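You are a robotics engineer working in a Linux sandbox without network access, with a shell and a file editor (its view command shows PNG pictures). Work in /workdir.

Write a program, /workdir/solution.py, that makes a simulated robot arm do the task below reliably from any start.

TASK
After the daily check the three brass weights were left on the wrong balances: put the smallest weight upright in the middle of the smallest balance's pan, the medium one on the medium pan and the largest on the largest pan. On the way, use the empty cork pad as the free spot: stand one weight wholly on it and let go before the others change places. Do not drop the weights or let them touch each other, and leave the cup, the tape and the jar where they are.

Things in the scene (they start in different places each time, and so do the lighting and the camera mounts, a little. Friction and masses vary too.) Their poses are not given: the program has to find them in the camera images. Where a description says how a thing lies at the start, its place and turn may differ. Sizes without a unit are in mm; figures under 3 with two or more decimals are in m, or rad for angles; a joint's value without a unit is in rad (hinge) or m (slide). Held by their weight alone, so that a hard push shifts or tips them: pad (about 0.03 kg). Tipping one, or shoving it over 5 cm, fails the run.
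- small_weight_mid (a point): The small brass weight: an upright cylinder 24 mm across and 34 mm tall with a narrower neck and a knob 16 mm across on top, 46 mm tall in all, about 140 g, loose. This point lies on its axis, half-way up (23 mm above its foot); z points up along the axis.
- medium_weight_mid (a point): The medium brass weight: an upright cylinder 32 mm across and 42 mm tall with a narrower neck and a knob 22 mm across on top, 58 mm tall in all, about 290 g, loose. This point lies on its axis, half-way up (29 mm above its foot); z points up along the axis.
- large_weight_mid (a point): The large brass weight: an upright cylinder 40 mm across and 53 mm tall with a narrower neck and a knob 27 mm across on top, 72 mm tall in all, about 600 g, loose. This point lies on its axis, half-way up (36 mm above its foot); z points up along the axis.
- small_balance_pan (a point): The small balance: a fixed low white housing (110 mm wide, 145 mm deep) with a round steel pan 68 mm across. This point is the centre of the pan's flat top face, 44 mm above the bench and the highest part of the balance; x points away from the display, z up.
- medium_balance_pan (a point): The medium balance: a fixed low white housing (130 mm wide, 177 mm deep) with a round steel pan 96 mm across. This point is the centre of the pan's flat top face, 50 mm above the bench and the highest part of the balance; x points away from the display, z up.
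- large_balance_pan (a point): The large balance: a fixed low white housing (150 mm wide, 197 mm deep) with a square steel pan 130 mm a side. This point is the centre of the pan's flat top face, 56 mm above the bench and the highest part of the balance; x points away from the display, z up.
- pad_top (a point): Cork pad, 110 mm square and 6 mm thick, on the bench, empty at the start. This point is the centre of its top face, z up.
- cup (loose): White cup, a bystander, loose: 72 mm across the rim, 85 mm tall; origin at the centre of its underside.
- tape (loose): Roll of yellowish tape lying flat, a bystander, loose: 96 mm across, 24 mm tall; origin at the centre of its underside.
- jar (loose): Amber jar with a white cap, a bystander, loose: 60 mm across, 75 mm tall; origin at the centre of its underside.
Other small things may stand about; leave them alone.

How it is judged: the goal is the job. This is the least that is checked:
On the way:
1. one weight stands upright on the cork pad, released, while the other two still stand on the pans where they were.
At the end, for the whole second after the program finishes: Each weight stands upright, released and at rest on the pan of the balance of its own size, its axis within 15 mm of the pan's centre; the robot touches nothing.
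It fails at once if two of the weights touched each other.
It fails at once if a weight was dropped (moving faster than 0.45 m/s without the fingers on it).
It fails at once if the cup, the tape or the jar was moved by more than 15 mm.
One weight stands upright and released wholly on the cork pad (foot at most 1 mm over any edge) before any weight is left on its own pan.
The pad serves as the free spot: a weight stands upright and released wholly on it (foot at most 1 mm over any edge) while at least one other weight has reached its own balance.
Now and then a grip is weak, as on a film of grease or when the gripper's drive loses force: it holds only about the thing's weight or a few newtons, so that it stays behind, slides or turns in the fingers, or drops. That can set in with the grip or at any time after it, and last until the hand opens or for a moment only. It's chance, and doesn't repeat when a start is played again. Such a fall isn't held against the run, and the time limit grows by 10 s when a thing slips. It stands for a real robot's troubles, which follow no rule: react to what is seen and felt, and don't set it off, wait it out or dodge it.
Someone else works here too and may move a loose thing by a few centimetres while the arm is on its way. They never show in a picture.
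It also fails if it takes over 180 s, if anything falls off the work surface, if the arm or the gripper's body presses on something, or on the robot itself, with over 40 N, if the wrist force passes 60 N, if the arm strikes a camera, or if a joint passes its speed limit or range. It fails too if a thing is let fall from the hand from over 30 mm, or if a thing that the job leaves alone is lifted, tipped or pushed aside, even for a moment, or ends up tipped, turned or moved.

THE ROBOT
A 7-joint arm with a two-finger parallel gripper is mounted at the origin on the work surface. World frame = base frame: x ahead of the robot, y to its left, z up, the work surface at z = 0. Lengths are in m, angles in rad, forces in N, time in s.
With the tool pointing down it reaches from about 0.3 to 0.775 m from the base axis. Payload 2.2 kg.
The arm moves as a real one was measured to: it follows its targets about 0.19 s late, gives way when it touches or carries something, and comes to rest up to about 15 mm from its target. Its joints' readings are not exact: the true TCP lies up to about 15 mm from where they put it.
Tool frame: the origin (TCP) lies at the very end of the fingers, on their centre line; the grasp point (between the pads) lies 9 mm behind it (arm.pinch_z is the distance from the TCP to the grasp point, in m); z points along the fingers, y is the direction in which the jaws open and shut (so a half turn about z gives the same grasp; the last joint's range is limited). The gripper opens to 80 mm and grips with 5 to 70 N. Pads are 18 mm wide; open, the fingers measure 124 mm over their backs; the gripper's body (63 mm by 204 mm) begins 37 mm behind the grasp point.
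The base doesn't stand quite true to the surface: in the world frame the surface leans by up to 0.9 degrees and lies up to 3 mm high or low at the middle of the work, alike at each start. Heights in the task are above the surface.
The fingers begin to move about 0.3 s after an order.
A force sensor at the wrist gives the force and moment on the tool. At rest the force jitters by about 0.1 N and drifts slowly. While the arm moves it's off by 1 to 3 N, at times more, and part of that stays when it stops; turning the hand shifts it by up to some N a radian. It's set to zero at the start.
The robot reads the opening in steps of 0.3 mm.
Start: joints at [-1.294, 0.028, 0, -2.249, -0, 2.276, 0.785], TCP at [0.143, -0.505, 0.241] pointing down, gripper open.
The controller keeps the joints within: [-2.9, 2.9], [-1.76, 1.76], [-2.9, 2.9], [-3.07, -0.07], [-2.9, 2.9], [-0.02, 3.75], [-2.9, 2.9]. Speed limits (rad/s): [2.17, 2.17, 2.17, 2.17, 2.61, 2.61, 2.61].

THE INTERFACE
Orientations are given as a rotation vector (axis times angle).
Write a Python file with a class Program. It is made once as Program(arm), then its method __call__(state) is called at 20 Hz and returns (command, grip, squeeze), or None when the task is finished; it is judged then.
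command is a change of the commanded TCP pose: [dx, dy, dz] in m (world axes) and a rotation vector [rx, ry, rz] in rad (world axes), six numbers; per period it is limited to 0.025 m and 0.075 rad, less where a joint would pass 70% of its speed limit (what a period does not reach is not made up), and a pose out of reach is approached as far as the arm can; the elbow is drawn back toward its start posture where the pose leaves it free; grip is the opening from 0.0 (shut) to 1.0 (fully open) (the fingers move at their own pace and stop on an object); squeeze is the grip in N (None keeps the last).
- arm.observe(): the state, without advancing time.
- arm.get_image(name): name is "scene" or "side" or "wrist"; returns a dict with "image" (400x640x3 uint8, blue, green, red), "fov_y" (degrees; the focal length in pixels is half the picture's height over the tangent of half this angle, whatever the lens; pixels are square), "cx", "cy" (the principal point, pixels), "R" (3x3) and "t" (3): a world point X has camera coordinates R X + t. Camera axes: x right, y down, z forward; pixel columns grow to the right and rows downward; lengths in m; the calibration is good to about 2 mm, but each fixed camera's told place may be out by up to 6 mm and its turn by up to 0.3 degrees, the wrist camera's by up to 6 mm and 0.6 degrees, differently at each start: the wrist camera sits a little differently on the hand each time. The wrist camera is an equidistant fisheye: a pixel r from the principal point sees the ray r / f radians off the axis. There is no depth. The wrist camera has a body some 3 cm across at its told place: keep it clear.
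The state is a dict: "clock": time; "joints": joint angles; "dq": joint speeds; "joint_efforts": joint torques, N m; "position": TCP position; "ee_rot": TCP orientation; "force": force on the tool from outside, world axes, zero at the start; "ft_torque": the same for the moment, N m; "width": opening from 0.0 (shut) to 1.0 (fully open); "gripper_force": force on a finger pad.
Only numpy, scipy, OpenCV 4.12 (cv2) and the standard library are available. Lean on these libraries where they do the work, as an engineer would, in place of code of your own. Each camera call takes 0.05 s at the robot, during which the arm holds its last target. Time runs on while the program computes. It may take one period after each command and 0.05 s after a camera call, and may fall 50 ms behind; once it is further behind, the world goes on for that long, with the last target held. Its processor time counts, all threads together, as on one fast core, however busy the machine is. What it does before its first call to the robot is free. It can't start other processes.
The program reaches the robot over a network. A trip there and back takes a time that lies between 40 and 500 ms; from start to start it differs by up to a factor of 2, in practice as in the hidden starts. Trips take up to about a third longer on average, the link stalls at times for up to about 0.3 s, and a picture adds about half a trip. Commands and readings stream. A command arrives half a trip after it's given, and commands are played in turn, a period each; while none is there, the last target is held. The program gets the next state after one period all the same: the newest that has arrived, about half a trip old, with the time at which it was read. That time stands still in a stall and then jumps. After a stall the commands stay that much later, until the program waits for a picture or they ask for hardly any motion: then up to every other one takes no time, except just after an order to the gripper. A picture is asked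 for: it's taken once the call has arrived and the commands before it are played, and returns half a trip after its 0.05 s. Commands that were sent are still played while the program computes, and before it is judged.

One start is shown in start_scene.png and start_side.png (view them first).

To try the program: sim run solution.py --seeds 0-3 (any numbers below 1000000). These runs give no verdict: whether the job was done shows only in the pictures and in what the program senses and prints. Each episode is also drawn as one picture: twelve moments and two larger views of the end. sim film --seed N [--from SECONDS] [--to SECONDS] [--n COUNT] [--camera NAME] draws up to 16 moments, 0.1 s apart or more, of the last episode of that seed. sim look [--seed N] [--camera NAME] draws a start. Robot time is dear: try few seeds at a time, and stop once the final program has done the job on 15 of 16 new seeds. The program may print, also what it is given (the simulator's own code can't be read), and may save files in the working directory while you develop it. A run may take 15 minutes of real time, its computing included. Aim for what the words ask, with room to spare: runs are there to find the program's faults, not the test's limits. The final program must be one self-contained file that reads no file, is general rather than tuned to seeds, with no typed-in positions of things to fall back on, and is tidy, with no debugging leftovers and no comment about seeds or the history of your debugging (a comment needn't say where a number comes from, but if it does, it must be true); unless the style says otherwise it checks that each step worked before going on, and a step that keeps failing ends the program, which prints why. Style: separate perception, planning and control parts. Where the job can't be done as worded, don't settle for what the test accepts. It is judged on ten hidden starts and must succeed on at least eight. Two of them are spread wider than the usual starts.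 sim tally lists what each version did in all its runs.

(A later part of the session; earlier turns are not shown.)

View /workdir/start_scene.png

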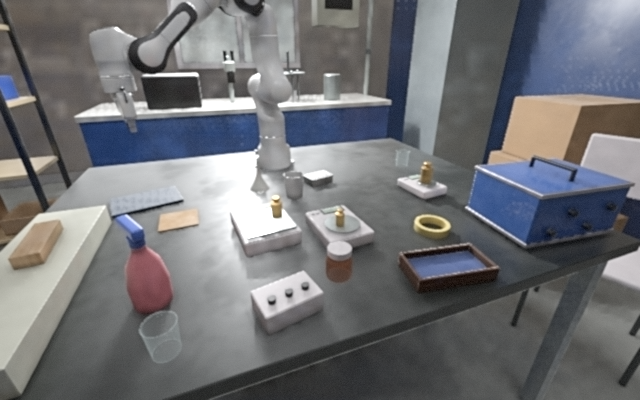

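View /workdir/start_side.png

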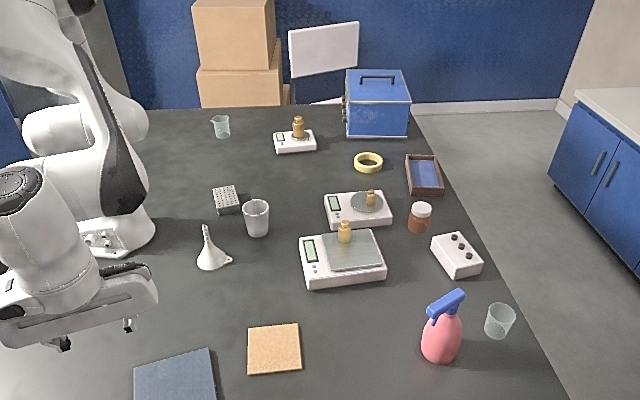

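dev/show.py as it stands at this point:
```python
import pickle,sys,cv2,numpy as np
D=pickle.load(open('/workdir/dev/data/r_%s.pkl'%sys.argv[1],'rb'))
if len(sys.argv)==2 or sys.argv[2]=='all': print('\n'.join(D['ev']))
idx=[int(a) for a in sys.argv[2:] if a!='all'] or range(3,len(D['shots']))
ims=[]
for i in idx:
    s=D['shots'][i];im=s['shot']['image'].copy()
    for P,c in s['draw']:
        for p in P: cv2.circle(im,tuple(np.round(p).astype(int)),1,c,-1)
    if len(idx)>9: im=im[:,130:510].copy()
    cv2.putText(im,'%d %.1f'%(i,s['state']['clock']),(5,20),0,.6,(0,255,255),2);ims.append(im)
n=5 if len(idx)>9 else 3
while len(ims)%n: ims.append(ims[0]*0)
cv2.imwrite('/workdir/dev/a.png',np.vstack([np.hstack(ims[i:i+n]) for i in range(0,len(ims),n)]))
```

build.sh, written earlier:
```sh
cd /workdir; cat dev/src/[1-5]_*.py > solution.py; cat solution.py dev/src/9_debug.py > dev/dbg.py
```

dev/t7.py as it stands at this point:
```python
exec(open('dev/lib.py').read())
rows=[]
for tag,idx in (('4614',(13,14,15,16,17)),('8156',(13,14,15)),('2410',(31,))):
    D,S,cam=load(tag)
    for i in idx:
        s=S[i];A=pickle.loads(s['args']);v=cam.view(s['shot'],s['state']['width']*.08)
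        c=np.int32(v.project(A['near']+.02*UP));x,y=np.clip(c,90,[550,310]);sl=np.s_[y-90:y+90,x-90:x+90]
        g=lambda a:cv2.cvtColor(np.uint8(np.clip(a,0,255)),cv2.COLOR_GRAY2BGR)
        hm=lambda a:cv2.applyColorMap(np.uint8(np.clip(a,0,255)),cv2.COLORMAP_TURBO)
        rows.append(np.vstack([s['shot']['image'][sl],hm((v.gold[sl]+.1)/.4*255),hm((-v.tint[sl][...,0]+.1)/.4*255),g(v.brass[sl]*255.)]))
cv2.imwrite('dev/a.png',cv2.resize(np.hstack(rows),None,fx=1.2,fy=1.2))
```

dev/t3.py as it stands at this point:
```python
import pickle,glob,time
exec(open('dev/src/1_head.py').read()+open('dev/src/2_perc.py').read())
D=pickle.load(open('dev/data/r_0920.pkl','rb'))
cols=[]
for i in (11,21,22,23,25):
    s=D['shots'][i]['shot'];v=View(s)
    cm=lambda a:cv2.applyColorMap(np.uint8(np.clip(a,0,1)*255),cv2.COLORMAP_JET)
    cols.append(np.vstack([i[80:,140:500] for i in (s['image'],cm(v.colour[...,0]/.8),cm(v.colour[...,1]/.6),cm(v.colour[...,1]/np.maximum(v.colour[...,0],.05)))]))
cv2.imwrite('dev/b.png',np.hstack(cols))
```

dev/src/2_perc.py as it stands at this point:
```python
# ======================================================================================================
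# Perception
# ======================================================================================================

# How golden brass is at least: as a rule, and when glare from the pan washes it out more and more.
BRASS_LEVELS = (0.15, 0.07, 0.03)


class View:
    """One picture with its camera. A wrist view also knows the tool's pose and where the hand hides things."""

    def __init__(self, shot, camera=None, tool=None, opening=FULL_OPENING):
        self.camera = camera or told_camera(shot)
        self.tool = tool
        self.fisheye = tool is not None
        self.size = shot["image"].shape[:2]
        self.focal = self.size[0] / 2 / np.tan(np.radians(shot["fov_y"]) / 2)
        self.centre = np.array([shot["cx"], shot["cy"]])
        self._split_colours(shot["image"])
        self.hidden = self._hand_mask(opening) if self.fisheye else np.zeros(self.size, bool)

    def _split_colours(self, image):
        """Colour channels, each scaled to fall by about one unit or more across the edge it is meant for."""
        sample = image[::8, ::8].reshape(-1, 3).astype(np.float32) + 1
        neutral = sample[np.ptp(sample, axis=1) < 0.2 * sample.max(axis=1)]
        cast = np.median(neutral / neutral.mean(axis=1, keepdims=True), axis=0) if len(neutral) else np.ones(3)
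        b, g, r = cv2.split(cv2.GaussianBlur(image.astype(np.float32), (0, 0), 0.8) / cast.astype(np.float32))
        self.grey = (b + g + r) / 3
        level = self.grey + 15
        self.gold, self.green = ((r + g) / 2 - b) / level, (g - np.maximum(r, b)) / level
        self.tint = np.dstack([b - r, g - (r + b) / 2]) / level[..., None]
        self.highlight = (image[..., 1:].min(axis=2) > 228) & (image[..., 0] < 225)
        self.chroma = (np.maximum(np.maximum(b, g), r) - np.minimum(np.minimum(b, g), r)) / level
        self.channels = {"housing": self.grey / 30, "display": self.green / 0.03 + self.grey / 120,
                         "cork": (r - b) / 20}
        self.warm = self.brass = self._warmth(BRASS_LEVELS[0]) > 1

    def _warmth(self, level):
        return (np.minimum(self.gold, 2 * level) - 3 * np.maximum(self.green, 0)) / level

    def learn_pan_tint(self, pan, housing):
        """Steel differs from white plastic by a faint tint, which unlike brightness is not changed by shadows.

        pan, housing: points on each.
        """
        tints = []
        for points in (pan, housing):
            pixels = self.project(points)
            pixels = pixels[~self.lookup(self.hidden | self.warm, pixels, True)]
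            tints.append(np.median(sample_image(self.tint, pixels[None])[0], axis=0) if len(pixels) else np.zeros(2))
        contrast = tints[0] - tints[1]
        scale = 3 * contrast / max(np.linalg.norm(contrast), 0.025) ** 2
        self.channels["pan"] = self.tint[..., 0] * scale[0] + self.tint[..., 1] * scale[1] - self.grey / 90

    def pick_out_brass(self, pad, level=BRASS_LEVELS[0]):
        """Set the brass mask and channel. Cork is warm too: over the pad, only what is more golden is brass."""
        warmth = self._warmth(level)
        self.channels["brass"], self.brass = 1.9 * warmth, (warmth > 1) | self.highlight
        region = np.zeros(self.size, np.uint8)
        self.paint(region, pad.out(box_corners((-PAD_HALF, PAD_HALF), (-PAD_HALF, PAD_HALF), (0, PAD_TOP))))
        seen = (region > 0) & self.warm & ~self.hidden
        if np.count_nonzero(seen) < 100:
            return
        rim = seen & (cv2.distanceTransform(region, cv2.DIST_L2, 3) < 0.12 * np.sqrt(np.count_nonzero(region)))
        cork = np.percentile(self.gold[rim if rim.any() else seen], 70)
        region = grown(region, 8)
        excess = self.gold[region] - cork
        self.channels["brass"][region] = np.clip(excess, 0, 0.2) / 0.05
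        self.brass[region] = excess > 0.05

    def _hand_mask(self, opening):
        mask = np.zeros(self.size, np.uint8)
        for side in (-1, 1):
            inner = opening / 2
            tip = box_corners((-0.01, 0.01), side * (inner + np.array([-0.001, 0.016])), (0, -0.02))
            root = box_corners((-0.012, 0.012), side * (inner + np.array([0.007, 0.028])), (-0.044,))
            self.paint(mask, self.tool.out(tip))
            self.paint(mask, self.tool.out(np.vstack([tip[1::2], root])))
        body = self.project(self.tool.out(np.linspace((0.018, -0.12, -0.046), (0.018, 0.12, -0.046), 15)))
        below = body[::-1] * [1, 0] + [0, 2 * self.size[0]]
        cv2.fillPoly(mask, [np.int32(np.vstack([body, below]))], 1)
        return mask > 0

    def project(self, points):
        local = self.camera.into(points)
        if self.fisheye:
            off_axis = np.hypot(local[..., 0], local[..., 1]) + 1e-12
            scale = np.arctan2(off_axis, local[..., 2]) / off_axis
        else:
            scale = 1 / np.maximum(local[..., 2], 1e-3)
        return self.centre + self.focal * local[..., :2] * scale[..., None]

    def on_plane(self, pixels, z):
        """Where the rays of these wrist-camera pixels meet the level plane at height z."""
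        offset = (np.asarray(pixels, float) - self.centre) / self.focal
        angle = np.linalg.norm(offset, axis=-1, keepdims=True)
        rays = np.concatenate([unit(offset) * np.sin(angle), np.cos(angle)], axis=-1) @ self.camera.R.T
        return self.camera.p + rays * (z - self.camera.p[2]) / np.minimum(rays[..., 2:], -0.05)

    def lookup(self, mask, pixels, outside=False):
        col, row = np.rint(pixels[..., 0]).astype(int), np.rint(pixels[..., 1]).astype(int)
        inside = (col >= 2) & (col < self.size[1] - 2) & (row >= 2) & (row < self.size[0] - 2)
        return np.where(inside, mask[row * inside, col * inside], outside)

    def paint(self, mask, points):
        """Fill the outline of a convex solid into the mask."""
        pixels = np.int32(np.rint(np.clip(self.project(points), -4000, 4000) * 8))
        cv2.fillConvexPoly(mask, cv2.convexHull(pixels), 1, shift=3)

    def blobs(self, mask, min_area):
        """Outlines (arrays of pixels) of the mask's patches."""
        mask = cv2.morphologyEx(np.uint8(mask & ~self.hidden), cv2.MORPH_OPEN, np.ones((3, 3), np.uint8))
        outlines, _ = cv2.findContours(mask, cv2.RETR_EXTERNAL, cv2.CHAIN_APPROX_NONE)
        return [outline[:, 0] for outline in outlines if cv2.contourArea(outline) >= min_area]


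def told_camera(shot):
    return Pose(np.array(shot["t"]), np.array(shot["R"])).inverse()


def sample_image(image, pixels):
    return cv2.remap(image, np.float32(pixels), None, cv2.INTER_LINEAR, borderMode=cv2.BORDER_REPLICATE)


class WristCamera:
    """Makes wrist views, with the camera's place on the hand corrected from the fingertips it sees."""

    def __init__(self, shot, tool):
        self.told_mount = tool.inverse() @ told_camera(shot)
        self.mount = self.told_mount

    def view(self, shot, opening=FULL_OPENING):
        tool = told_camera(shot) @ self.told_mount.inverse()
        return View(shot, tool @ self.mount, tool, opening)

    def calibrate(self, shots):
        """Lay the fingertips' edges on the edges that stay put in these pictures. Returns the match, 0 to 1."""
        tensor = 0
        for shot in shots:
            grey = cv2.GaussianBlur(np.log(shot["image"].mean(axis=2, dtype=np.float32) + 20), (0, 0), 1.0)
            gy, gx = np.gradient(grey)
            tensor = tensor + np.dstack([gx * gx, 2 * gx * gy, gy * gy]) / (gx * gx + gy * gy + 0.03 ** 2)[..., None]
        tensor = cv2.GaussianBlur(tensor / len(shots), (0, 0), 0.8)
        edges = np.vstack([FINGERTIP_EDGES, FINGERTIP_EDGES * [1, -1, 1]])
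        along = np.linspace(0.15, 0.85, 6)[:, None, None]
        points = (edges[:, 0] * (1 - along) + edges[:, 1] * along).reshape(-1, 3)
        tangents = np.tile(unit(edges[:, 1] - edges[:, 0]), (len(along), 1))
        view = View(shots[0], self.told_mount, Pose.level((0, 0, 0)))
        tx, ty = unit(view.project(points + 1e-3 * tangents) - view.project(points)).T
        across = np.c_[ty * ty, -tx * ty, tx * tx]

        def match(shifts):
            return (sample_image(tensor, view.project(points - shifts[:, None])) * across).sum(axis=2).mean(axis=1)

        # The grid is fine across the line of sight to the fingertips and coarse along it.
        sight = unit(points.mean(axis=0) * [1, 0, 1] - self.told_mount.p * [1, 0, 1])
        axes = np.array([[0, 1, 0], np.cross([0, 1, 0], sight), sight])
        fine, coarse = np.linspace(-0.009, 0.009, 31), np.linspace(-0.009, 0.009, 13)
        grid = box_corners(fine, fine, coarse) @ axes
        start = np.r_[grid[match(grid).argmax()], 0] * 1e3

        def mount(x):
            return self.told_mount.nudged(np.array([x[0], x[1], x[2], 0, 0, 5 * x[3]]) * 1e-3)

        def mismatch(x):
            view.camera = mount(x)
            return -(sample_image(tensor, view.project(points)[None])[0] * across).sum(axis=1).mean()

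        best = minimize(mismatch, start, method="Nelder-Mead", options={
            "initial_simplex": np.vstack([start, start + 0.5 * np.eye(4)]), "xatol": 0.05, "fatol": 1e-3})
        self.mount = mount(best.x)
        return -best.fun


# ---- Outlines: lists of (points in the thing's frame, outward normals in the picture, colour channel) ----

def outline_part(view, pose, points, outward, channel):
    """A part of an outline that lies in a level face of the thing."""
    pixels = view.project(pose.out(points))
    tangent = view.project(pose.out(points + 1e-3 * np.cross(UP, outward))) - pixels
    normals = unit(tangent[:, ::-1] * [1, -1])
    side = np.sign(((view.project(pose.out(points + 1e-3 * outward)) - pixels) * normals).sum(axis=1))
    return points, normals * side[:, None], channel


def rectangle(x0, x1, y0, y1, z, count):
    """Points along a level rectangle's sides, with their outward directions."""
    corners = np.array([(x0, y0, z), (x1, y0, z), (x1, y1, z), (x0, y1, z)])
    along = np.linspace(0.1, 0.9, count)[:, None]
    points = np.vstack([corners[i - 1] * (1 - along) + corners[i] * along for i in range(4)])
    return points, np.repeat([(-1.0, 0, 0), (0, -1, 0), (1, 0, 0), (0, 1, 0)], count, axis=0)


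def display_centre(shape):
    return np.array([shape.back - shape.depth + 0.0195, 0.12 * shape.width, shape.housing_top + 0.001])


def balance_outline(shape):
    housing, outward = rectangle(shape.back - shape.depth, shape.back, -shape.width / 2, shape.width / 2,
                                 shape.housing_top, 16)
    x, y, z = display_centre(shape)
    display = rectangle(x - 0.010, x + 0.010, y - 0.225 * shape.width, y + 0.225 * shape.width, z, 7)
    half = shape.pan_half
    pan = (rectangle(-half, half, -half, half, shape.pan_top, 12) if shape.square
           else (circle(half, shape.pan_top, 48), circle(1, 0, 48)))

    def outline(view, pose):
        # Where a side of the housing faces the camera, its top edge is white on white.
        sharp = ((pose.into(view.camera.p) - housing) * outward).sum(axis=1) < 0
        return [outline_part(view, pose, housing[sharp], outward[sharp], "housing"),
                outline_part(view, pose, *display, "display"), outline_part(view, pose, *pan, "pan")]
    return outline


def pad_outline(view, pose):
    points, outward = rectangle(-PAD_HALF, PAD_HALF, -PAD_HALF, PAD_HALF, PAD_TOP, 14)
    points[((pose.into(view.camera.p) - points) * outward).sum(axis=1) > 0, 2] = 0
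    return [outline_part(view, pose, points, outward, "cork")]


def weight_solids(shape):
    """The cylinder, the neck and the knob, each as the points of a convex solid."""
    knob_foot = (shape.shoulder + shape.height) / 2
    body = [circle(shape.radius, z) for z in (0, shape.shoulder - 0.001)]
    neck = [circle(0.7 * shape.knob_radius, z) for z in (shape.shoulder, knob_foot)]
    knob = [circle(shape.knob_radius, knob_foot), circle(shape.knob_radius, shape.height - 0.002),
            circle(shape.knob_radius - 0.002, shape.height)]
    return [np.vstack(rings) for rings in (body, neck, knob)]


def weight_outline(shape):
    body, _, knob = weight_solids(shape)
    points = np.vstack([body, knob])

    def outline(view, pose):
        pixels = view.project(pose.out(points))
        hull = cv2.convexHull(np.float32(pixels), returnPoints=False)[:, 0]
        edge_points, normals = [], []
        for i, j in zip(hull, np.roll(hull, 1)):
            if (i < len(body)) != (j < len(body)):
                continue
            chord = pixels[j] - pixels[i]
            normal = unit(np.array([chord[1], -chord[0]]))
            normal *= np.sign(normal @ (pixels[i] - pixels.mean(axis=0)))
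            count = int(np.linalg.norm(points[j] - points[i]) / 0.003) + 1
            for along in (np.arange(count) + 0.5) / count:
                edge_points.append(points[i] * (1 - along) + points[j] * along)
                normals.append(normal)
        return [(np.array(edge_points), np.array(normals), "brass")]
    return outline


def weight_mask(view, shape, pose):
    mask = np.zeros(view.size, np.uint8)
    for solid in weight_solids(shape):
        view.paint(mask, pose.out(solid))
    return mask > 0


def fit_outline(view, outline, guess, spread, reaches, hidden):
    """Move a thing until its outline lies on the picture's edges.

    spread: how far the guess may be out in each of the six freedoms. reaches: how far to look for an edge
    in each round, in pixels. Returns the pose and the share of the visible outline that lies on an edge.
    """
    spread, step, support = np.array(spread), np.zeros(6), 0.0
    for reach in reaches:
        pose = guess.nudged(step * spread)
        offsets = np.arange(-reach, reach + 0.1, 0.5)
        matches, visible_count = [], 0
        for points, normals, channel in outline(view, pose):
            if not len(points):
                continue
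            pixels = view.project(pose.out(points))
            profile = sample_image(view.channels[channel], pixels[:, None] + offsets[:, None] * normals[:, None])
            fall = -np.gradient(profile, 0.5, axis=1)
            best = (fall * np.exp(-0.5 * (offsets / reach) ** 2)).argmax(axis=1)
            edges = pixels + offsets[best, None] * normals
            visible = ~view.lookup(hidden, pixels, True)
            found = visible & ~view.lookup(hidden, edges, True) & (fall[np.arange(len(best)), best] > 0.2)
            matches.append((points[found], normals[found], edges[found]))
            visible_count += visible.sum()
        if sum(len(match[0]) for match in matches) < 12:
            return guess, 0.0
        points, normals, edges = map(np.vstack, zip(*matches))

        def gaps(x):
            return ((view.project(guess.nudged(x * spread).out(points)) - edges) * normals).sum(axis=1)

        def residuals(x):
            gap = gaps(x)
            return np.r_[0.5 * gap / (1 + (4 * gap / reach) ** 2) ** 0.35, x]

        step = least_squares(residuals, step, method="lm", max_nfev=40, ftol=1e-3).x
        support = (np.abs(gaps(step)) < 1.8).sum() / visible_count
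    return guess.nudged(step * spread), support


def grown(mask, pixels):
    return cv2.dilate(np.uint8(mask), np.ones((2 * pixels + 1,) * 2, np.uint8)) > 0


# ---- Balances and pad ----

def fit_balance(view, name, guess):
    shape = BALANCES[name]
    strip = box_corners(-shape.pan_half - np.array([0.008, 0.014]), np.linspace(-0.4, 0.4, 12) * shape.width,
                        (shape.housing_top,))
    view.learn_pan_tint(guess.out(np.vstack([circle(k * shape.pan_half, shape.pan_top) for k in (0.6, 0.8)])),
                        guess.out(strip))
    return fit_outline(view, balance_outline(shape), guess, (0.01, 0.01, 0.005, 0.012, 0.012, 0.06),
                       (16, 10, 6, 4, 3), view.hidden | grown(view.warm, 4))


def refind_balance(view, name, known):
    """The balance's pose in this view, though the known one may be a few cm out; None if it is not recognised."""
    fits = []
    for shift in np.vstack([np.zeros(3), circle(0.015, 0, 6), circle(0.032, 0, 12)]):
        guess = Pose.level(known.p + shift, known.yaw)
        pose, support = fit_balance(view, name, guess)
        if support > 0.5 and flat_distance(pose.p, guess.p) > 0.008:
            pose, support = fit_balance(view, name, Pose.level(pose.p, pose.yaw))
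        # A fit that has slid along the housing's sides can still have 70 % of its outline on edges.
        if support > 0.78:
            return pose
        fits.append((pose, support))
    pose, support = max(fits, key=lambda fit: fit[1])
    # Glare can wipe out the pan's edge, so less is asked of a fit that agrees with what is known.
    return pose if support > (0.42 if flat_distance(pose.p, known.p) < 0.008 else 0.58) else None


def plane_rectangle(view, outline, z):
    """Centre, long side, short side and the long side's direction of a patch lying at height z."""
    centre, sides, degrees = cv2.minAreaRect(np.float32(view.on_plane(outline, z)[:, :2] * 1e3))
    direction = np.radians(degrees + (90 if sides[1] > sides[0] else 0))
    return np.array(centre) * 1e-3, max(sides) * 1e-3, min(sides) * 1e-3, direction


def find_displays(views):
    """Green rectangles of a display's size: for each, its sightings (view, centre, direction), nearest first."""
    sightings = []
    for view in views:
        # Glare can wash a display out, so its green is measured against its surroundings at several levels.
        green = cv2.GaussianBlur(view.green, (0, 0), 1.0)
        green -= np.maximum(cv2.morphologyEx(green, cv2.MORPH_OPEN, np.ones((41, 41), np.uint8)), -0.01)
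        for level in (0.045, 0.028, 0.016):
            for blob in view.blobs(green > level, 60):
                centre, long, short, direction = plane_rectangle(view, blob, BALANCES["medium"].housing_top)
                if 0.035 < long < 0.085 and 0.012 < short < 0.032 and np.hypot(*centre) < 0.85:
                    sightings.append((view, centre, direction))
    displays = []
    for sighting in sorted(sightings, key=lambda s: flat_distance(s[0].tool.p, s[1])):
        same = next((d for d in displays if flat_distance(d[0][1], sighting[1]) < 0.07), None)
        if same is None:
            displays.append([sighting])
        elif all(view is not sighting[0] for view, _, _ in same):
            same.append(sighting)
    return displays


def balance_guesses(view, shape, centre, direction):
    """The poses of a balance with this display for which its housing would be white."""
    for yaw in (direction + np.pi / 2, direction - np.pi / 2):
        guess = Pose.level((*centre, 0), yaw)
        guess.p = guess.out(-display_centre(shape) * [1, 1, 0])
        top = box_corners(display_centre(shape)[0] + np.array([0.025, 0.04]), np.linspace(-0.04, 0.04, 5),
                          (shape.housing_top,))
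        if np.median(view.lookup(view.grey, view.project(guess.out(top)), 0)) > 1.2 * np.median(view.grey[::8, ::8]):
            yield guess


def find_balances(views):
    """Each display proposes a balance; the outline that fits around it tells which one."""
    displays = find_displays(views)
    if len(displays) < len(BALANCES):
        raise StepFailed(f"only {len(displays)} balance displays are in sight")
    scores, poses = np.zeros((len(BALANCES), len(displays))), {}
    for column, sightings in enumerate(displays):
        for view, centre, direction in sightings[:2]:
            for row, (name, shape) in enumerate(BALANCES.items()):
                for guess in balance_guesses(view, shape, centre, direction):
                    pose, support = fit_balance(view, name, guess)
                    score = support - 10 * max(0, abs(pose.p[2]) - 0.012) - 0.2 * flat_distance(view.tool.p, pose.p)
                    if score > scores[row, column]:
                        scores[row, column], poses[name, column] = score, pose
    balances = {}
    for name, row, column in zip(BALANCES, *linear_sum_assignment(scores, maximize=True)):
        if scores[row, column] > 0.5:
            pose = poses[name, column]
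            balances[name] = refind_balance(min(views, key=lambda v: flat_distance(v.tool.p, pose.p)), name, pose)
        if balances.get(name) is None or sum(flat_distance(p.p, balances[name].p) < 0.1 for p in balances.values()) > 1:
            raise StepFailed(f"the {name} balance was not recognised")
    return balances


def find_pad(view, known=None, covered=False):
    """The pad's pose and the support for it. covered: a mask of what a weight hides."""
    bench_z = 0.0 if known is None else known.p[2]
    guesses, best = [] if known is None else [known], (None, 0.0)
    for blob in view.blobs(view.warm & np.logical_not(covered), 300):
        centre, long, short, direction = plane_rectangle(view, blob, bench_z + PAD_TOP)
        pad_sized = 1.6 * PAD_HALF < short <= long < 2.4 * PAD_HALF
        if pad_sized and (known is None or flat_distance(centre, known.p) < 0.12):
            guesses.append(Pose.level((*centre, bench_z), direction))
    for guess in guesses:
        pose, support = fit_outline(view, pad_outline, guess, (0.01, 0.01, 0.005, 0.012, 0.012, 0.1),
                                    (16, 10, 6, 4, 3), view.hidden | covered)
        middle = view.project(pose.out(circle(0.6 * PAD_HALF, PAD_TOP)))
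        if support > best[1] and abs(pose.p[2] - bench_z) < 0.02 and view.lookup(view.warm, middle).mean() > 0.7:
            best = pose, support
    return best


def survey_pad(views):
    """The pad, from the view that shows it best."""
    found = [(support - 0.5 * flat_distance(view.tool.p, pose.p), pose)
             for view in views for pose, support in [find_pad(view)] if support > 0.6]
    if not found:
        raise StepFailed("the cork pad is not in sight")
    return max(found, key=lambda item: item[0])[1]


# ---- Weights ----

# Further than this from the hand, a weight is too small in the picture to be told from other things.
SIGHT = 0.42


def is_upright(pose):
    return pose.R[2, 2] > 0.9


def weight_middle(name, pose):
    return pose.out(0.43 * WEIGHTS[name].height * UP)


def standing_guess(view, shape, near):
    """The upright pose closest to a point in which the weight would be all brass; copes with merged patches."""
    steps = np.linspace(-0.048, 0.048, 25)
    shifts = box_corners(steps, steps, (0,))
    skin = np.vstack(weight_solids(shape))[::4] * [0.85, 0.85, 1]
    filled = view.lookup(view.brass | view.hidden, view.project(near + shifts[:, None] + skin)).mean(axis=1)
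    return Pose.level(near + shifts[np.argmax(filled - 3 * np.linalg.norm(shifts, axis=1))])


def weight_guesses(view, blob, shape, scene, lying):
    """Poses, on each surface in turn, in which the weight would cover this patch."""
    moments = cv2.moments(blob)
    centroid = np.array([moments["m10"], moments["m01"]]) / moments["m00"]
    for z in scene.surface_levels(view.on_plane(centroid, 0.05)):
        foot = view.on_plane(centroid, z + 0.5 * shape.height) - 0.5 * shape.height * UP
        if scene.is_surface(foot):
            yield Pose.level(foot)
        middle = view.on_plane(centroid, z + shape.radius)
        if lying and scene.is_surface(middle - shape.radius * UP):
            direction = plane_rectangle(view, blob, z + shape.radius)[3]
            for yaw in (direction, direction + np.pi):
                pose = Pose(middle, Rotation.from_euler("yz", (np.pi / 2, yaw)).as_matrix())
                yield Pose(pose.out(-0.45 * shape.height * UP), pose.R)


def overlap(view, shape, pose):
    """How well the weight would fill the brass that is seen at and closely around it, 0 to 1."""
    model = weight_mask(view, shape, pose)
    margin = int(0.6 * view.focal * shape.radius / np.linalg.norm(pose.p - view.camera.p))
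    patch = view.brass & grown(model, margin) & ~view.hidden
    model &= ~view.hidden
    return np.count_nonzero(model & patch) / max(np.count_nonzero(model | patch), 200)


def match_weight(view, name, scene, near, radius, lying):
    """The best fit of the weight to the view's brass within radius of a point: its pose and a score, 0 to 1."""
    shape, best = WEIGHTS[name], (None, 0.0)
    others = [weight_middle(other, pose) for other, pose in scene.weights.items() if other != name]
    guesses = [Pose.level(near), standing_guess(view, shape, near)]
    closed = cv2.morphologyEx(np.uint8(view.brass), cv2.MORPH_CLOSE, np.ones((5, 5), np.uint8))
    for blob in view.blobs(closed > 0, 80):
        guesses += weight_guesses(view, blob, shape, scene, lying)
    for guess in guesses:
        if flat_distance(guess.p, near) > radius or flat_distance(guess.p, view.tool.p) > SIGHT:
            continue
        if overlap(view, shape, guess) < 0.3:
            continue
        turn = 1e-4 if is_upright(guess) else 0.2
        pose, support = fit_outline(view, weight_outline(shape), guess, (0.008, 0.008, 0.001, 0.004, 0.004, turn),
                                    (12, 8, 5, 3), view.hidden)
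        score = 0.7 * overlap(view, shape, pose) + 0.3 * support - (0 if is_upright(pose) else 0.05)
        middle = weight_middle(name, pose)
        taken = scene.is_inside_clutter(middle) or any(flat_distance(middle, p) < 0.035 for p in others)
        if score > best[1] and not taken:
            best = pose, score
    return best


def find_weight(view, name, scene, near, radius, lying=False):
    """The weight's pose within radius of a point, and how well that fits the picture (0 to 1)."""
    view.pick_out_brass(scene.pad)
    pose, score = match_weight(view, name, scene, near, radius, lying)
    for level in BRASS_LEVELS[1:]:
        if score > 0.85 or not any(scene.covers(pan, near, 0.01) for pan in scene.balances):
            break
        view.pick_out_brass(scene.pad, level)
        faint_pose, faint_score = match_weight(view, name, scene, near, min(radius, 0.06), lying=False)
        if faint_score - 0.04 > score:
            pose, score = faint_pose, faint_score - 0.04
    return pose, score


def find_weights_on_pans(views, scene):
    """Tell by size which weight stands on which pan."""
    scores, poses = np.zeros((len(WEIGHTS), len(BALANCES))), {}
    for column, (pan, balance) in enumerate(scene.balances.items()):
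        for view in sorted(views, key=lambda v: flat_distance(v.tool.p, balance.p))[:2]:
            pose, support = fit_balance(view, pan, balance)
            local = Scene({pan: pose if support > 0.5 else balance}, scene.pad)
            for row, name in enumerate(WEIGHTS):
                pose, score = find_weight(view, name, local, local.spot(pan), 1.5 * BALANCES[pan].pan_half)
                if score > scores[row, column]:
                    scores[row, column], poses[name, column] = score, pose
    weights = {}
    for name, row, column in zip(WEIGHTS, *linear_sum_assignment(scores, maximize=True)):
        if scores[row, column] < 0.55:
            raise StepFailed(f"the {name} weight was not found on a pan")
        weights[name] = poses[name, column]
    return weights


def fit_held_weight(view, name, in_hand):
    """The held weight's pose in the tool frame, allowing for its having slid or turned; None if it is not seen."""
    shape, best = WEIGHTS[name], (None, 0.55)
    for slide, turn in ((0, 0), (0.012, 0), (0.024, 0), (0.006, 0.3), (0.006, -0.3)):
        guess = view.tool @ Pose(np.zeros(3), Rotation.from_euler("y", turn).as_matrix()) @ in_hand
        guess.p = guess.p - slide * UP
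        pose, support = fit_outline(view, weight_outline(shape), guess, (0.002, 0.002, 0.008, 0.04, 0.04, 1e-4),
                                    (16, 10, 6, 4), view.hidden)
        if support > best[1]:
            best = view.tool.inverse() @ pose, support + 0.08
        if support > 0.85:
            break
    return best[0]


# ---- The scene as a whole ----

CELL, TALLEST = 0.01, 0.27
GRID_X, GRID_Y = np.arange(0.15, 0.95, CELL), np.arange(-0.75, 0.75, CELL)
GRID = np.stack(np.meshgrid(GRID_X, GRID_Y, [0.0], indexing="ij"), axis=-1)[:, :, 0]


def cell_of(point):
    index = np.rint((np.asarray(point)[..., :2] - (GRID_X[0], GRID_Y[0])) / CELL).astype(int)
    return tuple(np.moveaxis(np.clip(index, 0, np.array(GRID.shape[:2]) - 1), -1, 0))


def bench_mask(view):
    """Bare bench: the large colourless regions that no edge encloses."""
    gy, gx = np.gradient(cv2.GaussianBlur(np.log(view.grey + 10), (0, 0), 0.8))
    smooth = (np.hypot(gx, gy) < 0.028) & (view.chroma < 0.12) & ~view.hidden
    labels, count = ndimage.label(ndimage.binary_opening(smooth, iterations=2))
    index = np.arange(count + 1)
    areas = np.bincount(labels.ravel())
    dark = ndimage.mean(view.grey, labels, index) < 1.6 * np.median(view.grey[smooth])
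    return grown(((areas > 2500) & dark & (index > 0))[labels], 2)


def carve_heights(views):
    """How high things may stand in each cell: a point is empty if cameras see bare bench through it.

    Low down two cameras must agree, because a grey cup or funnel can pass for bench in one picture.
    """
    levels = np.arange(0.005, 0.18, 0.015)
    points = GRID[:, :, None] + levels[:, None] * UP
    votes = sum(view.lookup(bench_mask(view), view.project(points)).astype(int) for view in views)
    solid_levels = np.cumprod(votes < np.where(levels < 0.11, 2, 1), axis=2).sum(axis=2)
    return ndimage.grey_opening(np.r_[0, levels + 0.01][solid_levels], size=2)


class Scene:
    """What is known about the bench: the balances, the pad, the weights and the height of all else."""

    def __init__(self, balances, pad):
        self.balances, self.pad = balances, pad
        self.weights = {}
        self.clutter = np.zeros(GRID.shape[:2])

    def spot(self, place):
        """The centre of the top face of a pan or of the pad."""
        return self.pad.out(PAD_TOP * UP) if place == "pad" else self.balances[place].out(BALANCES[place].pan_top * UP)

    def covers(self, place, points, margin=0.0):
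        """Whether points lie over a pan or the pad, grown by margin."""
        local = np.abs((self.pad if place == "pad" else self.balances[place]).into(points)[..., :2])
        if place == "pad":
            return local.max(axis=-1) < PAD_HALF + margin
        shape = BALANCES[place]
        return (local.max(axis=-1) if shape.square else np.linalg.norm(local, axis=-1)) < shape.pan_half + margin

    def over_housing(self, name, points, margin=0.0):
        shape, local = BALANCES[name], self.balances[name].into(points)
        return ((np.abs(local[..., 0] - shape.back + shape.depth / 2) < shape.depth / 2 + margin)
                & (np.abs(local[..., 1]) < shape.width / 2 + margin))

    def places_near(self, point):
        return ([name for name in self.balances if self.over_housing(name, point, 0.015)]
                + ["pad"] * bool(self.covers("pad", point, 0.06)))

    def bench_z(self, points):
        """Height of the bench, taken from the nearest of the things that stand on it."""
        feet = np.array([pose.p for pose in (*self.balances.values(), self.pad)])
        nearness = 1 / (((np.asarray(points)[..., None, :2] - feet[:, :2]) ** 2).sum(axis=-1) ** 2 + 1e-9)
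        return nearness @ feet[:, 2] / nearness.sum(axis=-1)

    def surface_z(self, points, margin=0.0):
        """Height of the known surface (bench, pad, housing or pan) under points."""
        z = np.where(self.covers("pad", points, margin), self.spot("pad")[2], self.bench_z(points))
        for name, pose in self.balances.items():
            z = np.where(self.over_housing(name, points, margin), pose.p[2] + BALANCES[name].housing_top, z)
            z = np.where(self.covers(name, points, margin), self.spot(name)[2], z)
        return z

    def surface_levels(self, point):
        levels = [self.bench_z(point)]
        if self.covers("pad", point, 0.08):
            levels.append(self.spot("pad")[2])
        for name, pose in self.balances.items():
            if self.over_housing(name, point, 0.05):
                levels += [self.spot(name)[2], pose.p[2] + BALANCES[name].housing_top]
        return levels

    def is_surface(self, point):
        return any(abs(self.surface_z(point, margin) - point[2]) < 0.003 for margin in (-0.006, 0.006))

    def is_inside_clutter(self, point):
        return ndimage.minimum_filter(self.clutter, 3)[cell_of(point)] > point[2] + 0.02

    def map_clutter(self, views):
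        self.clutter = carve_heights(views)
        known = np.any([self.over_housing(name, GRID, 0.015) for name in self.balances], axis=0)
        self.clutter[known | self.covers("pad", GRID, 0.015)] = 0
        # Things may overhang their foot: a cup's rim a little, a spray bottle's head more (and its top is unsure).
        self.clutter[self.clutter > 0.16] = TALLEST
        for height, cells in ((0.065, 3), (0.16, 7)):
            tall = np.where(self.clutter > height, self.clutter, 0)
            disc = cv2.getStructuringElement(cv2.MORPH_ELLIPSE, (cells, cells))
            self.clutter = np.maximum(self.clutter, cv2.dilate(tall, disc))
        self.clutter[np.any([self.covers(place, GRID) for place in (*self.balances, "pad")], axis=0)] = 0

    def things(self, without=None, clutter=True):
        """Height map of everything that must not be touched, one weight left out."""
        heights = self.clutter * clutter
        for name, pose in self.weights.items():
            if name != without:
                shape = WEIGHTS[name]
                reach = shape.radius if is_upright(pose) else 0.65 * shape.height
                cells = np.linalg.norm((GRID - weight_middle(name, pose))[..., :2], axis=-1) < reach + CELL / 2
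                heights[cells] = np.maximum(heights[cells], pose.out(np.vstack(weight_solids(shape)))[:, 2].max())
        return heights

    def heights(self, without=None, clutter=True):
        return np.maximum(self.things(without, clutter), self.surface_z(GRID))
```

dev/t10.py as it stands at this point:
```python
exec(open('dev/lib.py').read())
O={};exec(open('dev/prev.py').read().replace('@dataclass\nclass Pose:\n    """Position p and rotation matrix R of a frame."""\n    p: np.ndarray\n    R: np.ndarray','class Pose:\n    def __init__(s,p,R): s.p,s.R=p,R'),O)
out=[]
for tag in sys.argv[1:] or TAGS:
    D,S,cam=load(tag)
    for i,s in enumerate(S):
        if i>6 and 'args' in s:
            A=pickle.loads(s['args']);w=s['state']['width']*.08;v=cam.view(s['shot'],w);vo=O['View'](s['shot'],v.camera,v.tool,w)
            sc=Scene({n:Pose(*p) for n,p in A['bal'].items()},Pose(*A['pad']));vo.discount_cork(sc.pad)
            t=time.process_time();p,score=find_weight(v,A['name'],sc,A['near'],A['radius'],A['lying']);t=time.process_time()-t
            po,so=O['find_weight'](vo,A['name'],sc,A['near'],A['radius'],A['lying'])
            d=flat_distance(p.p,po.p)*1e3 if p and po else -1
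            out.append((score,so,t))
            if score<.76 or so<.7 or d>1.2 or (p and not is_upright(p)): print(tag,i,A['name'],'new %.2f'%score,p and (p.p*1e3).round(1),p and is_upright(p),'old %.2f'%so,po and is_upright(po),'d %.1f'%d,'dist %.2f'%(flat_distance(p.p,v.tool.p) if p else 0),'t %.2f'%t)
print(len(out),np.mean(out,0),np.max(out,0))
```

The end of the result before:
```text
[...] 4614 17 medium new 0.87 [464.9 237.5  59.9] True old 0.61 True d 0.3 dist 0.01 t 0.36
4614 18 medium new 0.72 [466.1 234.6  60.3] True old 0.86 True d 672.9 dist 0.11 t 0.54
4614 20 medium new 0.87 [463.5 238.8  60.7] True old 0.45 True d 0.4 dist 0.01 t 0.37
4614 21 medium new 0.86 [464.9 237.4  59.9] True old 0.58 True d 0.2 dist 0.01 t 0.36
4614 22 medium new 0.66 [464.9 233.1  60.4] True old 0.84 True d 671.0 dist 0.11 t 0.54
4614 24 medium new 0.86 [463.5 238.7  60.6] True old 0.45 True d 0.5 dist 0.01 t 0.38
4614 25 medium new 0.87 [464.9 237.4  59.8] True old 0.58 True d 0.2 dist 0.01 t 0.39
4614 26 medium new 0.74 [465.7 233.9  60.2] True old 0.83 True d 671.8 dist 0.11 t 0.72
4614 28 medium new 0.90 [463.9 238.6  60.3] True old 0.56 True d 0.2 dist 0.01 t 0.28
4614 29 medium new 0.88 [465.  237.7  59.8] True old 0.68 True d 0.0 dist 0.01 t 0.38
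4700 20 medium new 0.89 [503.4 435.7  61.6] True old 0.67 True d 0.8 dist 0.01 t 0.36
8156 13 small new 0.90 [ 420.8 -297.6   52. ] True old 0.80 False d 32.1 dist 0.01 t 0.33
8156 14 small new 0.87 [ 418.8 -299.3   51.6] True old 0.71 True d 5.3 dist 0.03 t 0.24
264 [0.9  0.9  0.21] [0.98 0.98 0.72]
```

```bash
cd /workdir; python3 dev/show.py 0393 | grep -B3 -A3 "#16"; cat > dev/t11.py <<'E'
exec(open('dev/lib.py').read())
rows=[]
for a in sys.argv[1:]:
    tag,i=a.split(':');D,S,cam=load(tag);s=S[int(i)]
    A=pickle.loads(s['args']);v=cam.view(s['shot'],s['state']['width']*.08);sh=WEIGHTS[A['name']]
    sc=Scene({n:Pose(*p) for n,p in A['bal'].items()},Pose(*A['pad']))
    c=np.int32(v.project(A['near']+.03*UP));x,y=np.clip(c,80,[560,320]);sl=np.s_[y-80:y+80,x-70:x+70]
    p,score=find_weight(v,A['name'],sc,A['near'],A['radius'],A['lying'])
    up=lambda a:cv2.resize(a,None,fx=2,fy=2,interpolation=cv2.INTER_CUBIC)
    im=up(s['shot']['image'][sl]);col=[im]
    for q in v.project(p.out(weight_outline(sh)(v,p)[0][0])): cv2.circle(im,tuple(np.round((q-[x-70,y-80]+.5)*2).astype(int)),1,(0,0,255),-1)
    for L in (BRASS_LEVELS[0],BRASS_LEVELS[-1]):
        v.pick_out_brass(sc.pad,L);col.append(up(np.uint8(np.dstack([v.brass*255,v.highlight*255,weight_mask(v,sh,p)*120]))[sl]))
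    col.append(up(cv2.applyColorMap(np.uint8(np.clip((v.gold[sl]+.1)/.8*255,0,255)),cv2.COLORMAP_TURBO)))
    print(a,score);rows.append(np.vstack(col))
cv2.imwrite('dev/a.png',np.hstack(rows))
E
python3 dev/t11.py 2410:12 2729:34 4614:13 4614:22 4614:12 2410:23
```

View /workdir/dev/a.png

```text
 42.58 *** small weight: it has to be gripped anew
 42.63 transit 0.123
 44.07    bal medium [ 524.4 -403.8    2.2] 0.99
 44.07 #16 weight small [ 510.3 -397.2   52. ] 0.87 True tool [ -3.5   3.7 160.8]
 44.07 yaw -0.11 [np.float64(0.071), np.float64(0.1)]
 44.07 transit 0.123
 46.52    bal medium [ 526.6 -399.7    3.3] 0.86
2410:12 0.6748517498808704
2729:34 0.759592819881959
4614:13 0.5606787232197067
4614:22 0.6565546146851556
4614:12 0.8349699374699374
2410:23 0.7825297170601038
```

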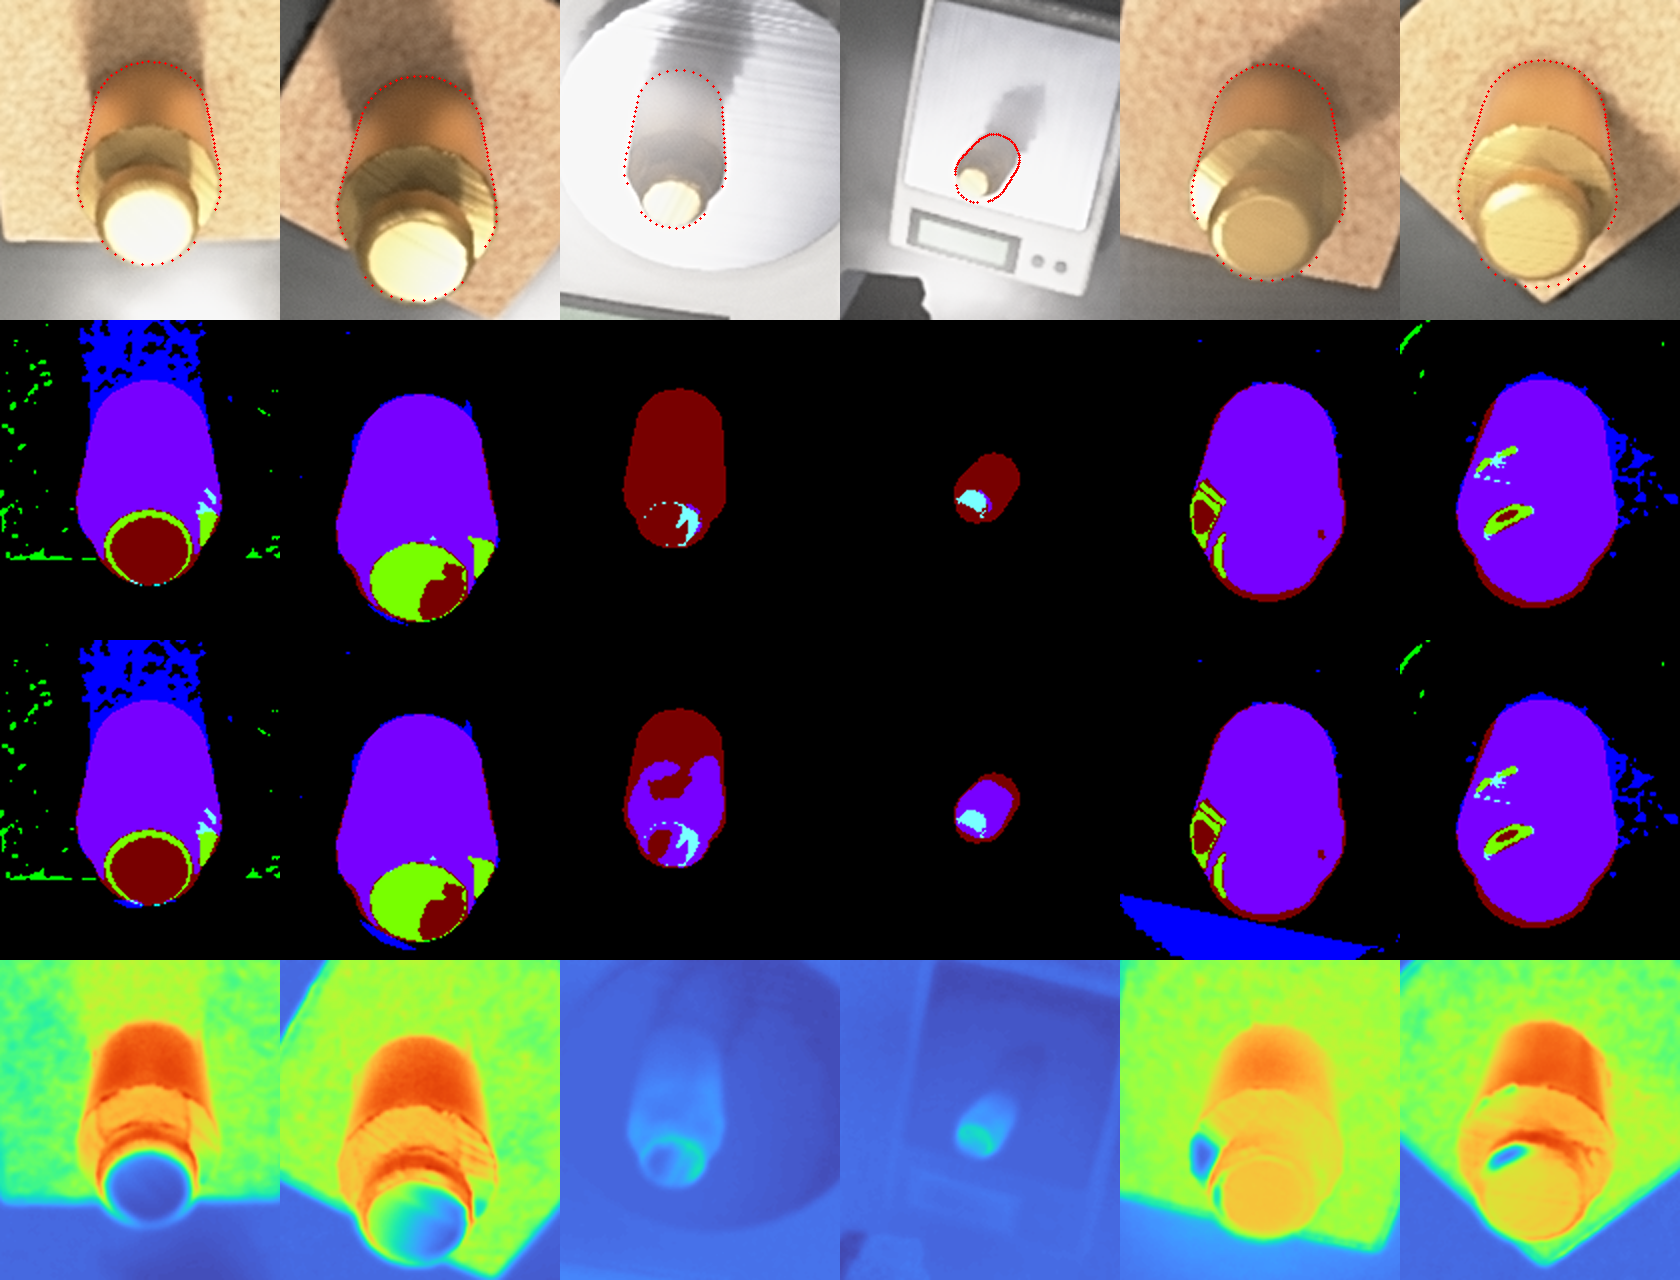

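```bash
cd /workdir; cat > dev/sub.py <<'E'
def sub(p,pairs):
    s=open(p).read()
    for a,b in pairs:
        assert s.count(a)==1,(p,a,s.count(a));s=s.replace(a,b)
    open(p,'w').write(s)
E
python3 - <<'E'
exec(open('dev/sub.py').read())
p='dev/src/2_perc.py';s=open(p).read()
old_fw=s[s.index("def find_weight(view"):s.index("def find_weights_on_pans")]
sub(p,[
('''# How golden brass is at least: as a rule, and when glare from the pan washes it out more and more.
BRASS_LEVELS = (0.15, 0.07, 0.03)
''','''# How golden brass is at least, and by how much more than the pan when that's glare washes it out.
BRASS_LEVEL, FAINT_BRASS_LEVELS = 0.15, (0.09, 0.045, 0.022)
'''.replace("when that's glare","when glare")),
('''        self.highlight = (image[..., 1:].min(axis=2) > 228) & (image[..., 0] < 225)
''','''        self.glare = np.minimum(r, g) > 222
'''),
('self._warmth(BRASS_LEVELS[0]) > 1','self._warmth(BRASS_LEVEL, 0.0) > 1'),
('''    def _warmth(self, level):
        return (np.minimum(self.gold, 2 * level)''','''    def _warmth(self, level, background):
        return (np.minimum(self.gold - background, 2 * level)'''),
('level=BRASS_LEVELS[0]):','level=BRASS_LEVEL, background=0.0):'),
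('''        warmth = self._warmth(level)
        self.channels["brass"], self.brass = 1.9 * warmth, (warmth > 1) | self.highlight
''','''        warmth = self._warmth(level, background)
        self.channels["brass"], self.brass = 1.9 * warmth, warmth > 1
'''),
('excess > 0.05','excess > 0.065'),
('''    model &= ~view.hidden
''','''    model &= ~view.hidden
    if is_upright(pose):
        # The knob's flat top can mirror a lamp and come out white.
        knob = np.zeros(view.size, np.uint8)
        view.paint(knob, pose.out(weight_solids(shape)[2]))
        model &= view.brass | ~view.glare | (knob == 0)
'''),
('''    shape, best = WEIGHTS[name], (None, 0.0)
    others''','''    shape, fits = WEIGHTS[name], [(None, 0.0)]
    others'''),
('''        score = 0.7 * overlap(view, shape, pose) + 0.3 * support - (0 if is_upright(pose) else 0.05)
        middle = weight_middle(name, pose)
        taken = scene.is_inside_clutter(middle) or any(flat_distance(middle, p) < 0.035 for p in others)
        if score > best[1] and not taken:
            best = pose, score
    return best
''','''        middle = weight_middle(name, pose)
        if not scene.is_inside_clutter(middle) and all(flat_distance(middle, p) > 0.035 for p in others):
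            unlikely = 0.3 * max(flat_distance(pose.p, near) - 0.05, 0) + (0 if is_upright(pose) else 0.05)
            fits.append((pose, 0.7 * overlap(view, shape, pose) + 0.3 * support - min(unlikely, 0.1)))
    return max(fits, key=lambda fit: fit[1])
'''),
(old_fw,'''def find_weight(view, name, scene, near, radius, lying=False):
    """The weight's pose within radius of a point, and how well that fits the picture (0 to 1)."""
    view.pick_out_brass(scene.pad)
    pose, score = match_weight(view, name, scene, near, radius, lying)
    pan = next((pan for pan in scene.balances if scene.covers(pan, near, 0.01)), None)
    for level in FAINT_BRASS_LEVELS:
        if score > 0.85 or pan is None:
            break
        rim = view.project(scene.spot(pan) + circle(0.85 * BALANCES[pan].pan_half, 0))
        view.pick_out_brass(scene.pad, level, np.median(view.lookup(view.gold, rim, 0)))
        faint_pose, faint_score = match_weight(view, name, scene, near, min(radius, 0.075), lying=False)
        if faint_score - 0.04 > score:
            pose, score = faint_pose, faint_score - 0.04
    return pose, score


'''),
])
E
sh dev/build.sh; sed -i "s/            if score<.76/            if p and not is_upright(p): print('   upright alt',round(find_weight(v,A['name'],sc,A['near'],A['radius'],False)[1],2))\n            if score<.76/" dev/t10.py; python3 dev/t10.py; python3 dev/t4.py
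```

```text
0393 16 small new 0.87 [ 510.3 -397.2   52. ] True old 0.95 False d 204.6 dist 0.01 t 0.29
   upright alt 0.66
0920 17 small new 0.85 [586.7 -69.8  16.3] False old 0.90 False d 0.0 dist 0.03 t 0.36
   upright alt 0.43
0920 24 small new 0.81 [589.3 -67.2  14.5] False old 0.86 False d 0.0 dist 0.02 t 0.15
   upright alt 0.58
0920 25 small new 0.84 [ 578.5 -156.2   14.5] False old 0.89 False d 0.0 dist 0.01 t 0.27
   upright alt 0.73
0920 26 small new 0.87 [ 577.  -150.    14.5] False old 0.92 False d 0.0 dist 0.02 t 0.15
   upright alt 0.63
2729 17 small new 0.91 [499.8  72.9  17.3] False old 0.96 False d 0.0 dist 0.03 t 0.35
   upright alt 0.67
2729 23 small new 0.84 [496.1  76.8  16.9] False old 0.94 False d 0.0 dist 0.02 t 0.19
4614 13 small new 0.81 [460.2 465.4  55.3] True old 0.00 None d -1.0 dist 0.01 t 0.29
4614 14 small new 0.92 [463.9 464.5  54.9] True old 0.64 False d 216.0 dist 0.01 t 0.45
4614 15 small new 0.87 [466.2 464.1  57. ] True old 0.84 False d 255.8 dist 0.06 t 0.44
4614 16 medium new 0.84 [463.2 239.1  60.7] True old 0.44 True d 0.4 dist 0.01 t 0.45
4614 17 medium new 0.89 [464.9 237.4  59.9] True old 0.61 True d 0.2 dist 0.01 t 0.40
4614 18 medium new 0.93 [465.3 234.2  60.3] True old 0.86 True d 672.5 dist 0.11 t 1.09
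4614 20 medium new 0.81 [463.6 238.9  60.8] True old 0.45 True d 0.5 dist 0.01 t 0.45
4614 21 medium new 0.89 [464.9 237.4  59.9] True old 0.58 True d 0.2 dist 0.01 t 0.36
4614 22 medium new 0.94 [465.1 234.1  60.5] True old 0.84 True d 671.9 dist 0.11 t 0.65
4614 24 medium new 0.78 [463.5 238.8  60.6] True old 0.45 True d 0.4 dist 0.01 t 0.47
4614 25 medium new 0.89 [464.9 237.4  59.8] True old 0.58 True d 0.2 dist 0.01 t 0.45
4614 26 medium new 0.93 [465.2 233.9  60.2] True old 0.83 True d 671.9 dist 0.11 t 1.17
4614 28 medium new 0.91 [464.  238.6  60.3] True old 0.56 True d 0.2 dist 0.01 t 0.35
4614 29 medium new 0.89 [464.9 237.7  59.8] True old 0.68 True d 0.0 dist 0.01 t 0.38
4700 20 medium new 0.91 [502.5 435.8  61. ] True old 0.67 True d 0.1 dist 0.01 t 0.25
8156 13 small new 0.90 [ 421.1 -297.8   52.1] True old 0.80 False d 32.2 dist 0.01 t 0.34
8156 14 small new 0.90 [ 418.8 -299.3   51.6] True old 0.71 True d 5.3 dist 0.03 t 0.33
264 [0.92 0.9  0.21] [0.98 0.98 1.17]
t 9.783493995666504
0393 cal 0.83 bal [[0.95, 0.37], [0.91, 0.41], [0.8, 0.4]] w [[0.9, 0.79], [0.9, 0.82], [0.92, 0.73]] close 0.85 0.93 
 [0.3 0.  0.  0.7 0.1 0.1 0.1 0.  0.1 0.1 0.1 0.  0.6]
t 8.996378183364868
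0920 cal 0.81 bal [[0.69, 0.46], [0.95, 0.43], [0.98, 0.51], [0.17, 0.16], [0.02, 0.02], [0.0, 0.0]] w [[0.95, 0.73], [0.89, 0.7], [0.91, 0.79]] close 0.85 0.92 
 [0.1 0.2 0.1 0.1 0.1 0.  0.1 0.1 0.  0.1 0.1]
t 7.291822195053101
2410 cal 0.83 bal [[0.92, 0.41], [0.92, 0.42], [0.86, 0.44], [0.0, 0.0], [0.0, 0.0], [0.0, 0.0], [0.0, 0.0], [0.0, 0.0]] w [[0.95, 0.71], [0.92, 0.81], [0.94, 0.75]] close 0.86 0.89 
 [0.  0.3 0.1 0.2 0.  0.1 0.  0.1 0. ]
t 10.50555419921875
2729 cal 0.80 bal [[0.89, 0.45], [0.95, 0.42], [0.86, 0.57], [0.0, 0.0]] w [[0.87, 0.81], [0.91, 0.64], [0.92, 0.75]] close 0.67 0.9 
 [0.1 0.1 0.1 0.  0.1 0.1 0.1 0.1 0.  0.1]
t 10.715979814529419
2863 cal 0.81 bal [[0.88, 0.44], [0.99, 0.45], [0.96, 0.34], [0.0, 0.0]] w [[0.93, 0.73], [0.87, 0.61], [0.92, 0.75]] close 0.86 0.92 
 [0.2 0.2 0.  0.1 0.1 0.  0.1 0.  0.1 0.3 0.1]
t 10.778911590576172
3886 cal 0.83 bal [[0.99, 0.61], [0.98, 0.56], [0.98, 0.42], [0.0, 0.0], [0.0, 0.0], [0.12, 0.07]] w [[0.91, 0.76], [0.88, 0.71], [0.94, 0.75]] close 0.86 0.92 
 [0.3 0.1 0.1 0.  0.1 0.1 0.1 0.1 0.1 0.3 0.1]
t 9.594377279281616
4378 cal 0.86 bal [[0.75, 0.38], [0.86, 0.45], [0.99, 0.56], [0.0, 0.0], [0.0, 0.0], [0.0, 0.0]] w [[0.93, 0.73], [0.91, 0.64], [0.93, 0.76]] close 0.81 0.89 
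 [0.1 0.1 0.2 0.1 0.1 0.1 0.1 0.1 0.  0.1 0.2]
t 9.105235576629639
4614 cal 0.73 bal [[0.64, 0.43], [0.94, 0.56], [0.96, 0.39], [0.0, 0.0], [0.0, 0.0], [0.1, 0.09], [0.0, 0.0], [0.0, 0.0], [0.0, 0.0], [0.0, 0.0]] w [[0.92, 0.76], [0.91, 0.65], [0.9, 0.67]] close 0.7 0.92 
 [0.4 0.7 0.1 0.1 0.9 0.1 0.2 0.2 0.1 0.  0.1 0.1 0.  0.  0.  0.3 0.1 0.  0. ]
t 8.461793661117554
4700 cal 0.78 bal [[0.65, 0.41], [0.99, 0.54], [0.98, 0.56], [0.0, 0.0], [0.0, 0.0], [0.0, 0.0]] w [[0.95, 0.71], [0.92, 0.74], [0.88, 0.78]] close 0.63 0.85 
 [0.1 0.2 0.  0.1 0.  0.1 0.1 0.1 0.1 0.1 0.1]
t 9.198821067810059
8090 cal 0.84 bal [[0.98, 0.46], [0.83, 0.36], [0.95, 0.54], [0.0, 0.0], [0.12, 0.05], [0.0, 0.0], [0.0, 0.0], [0.0, 0.0], [0.0, 0.0], [0.21, 0.12]] w [[0.94, 0.73], [0.9, 0.74], [0.95, 0.76]] close 0.81 0.96 
 [0.2 0.1 0.  0.1 0.3 0.  0.1 0.  0.1 0.1]
t 8.340837717056274
8156 cal 0.84 bal [[0.91, 0.35], [0.93, 0.45], [0.92, 0.49], [0.17, 0.1], [0.0, 0.0], [0.0, 0.0], [0.0, 0.0]] w [[0.92, 0.82], [0.93, 0.73], [0.9, 0.72]] close 0.71 0.875 
 [0.  0.2 0.1 0.1 0.3 0.4 0.1 0.  0.2 0.1 0.1 0.1]
t 8.28171157836914
9044 cal 0.83 bal [[0.79, 0.45], [0.8, 0.42], [0.86, 0.39], [0.0, 0.0], [0.0, 0.0], [0.0, 0.0]] w [[0.95, 0.73], [0.92, 0.82], [0.96, 0.77]] close 0.45 0.78 
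 [ 0.2  0.   0.2  0.  99.  99.   0.6  0.5  0.4  0.1  0.1  0.   0. ]
t 8.976698160171509
9167 cal 0.86 bal [[0.84, 0.47], [0.85, 0.47], [0.74, 0.3], [0.07, 0.0], [0.07, 0.0]] w [[0.92, 0.71], [0.93, 0.77], [0.95, 0.85]] close 0.74 0.77 
 [0.1 0.1 0.2 0.1 0.2 0.  0.1 0.  0.1 1.1]
```

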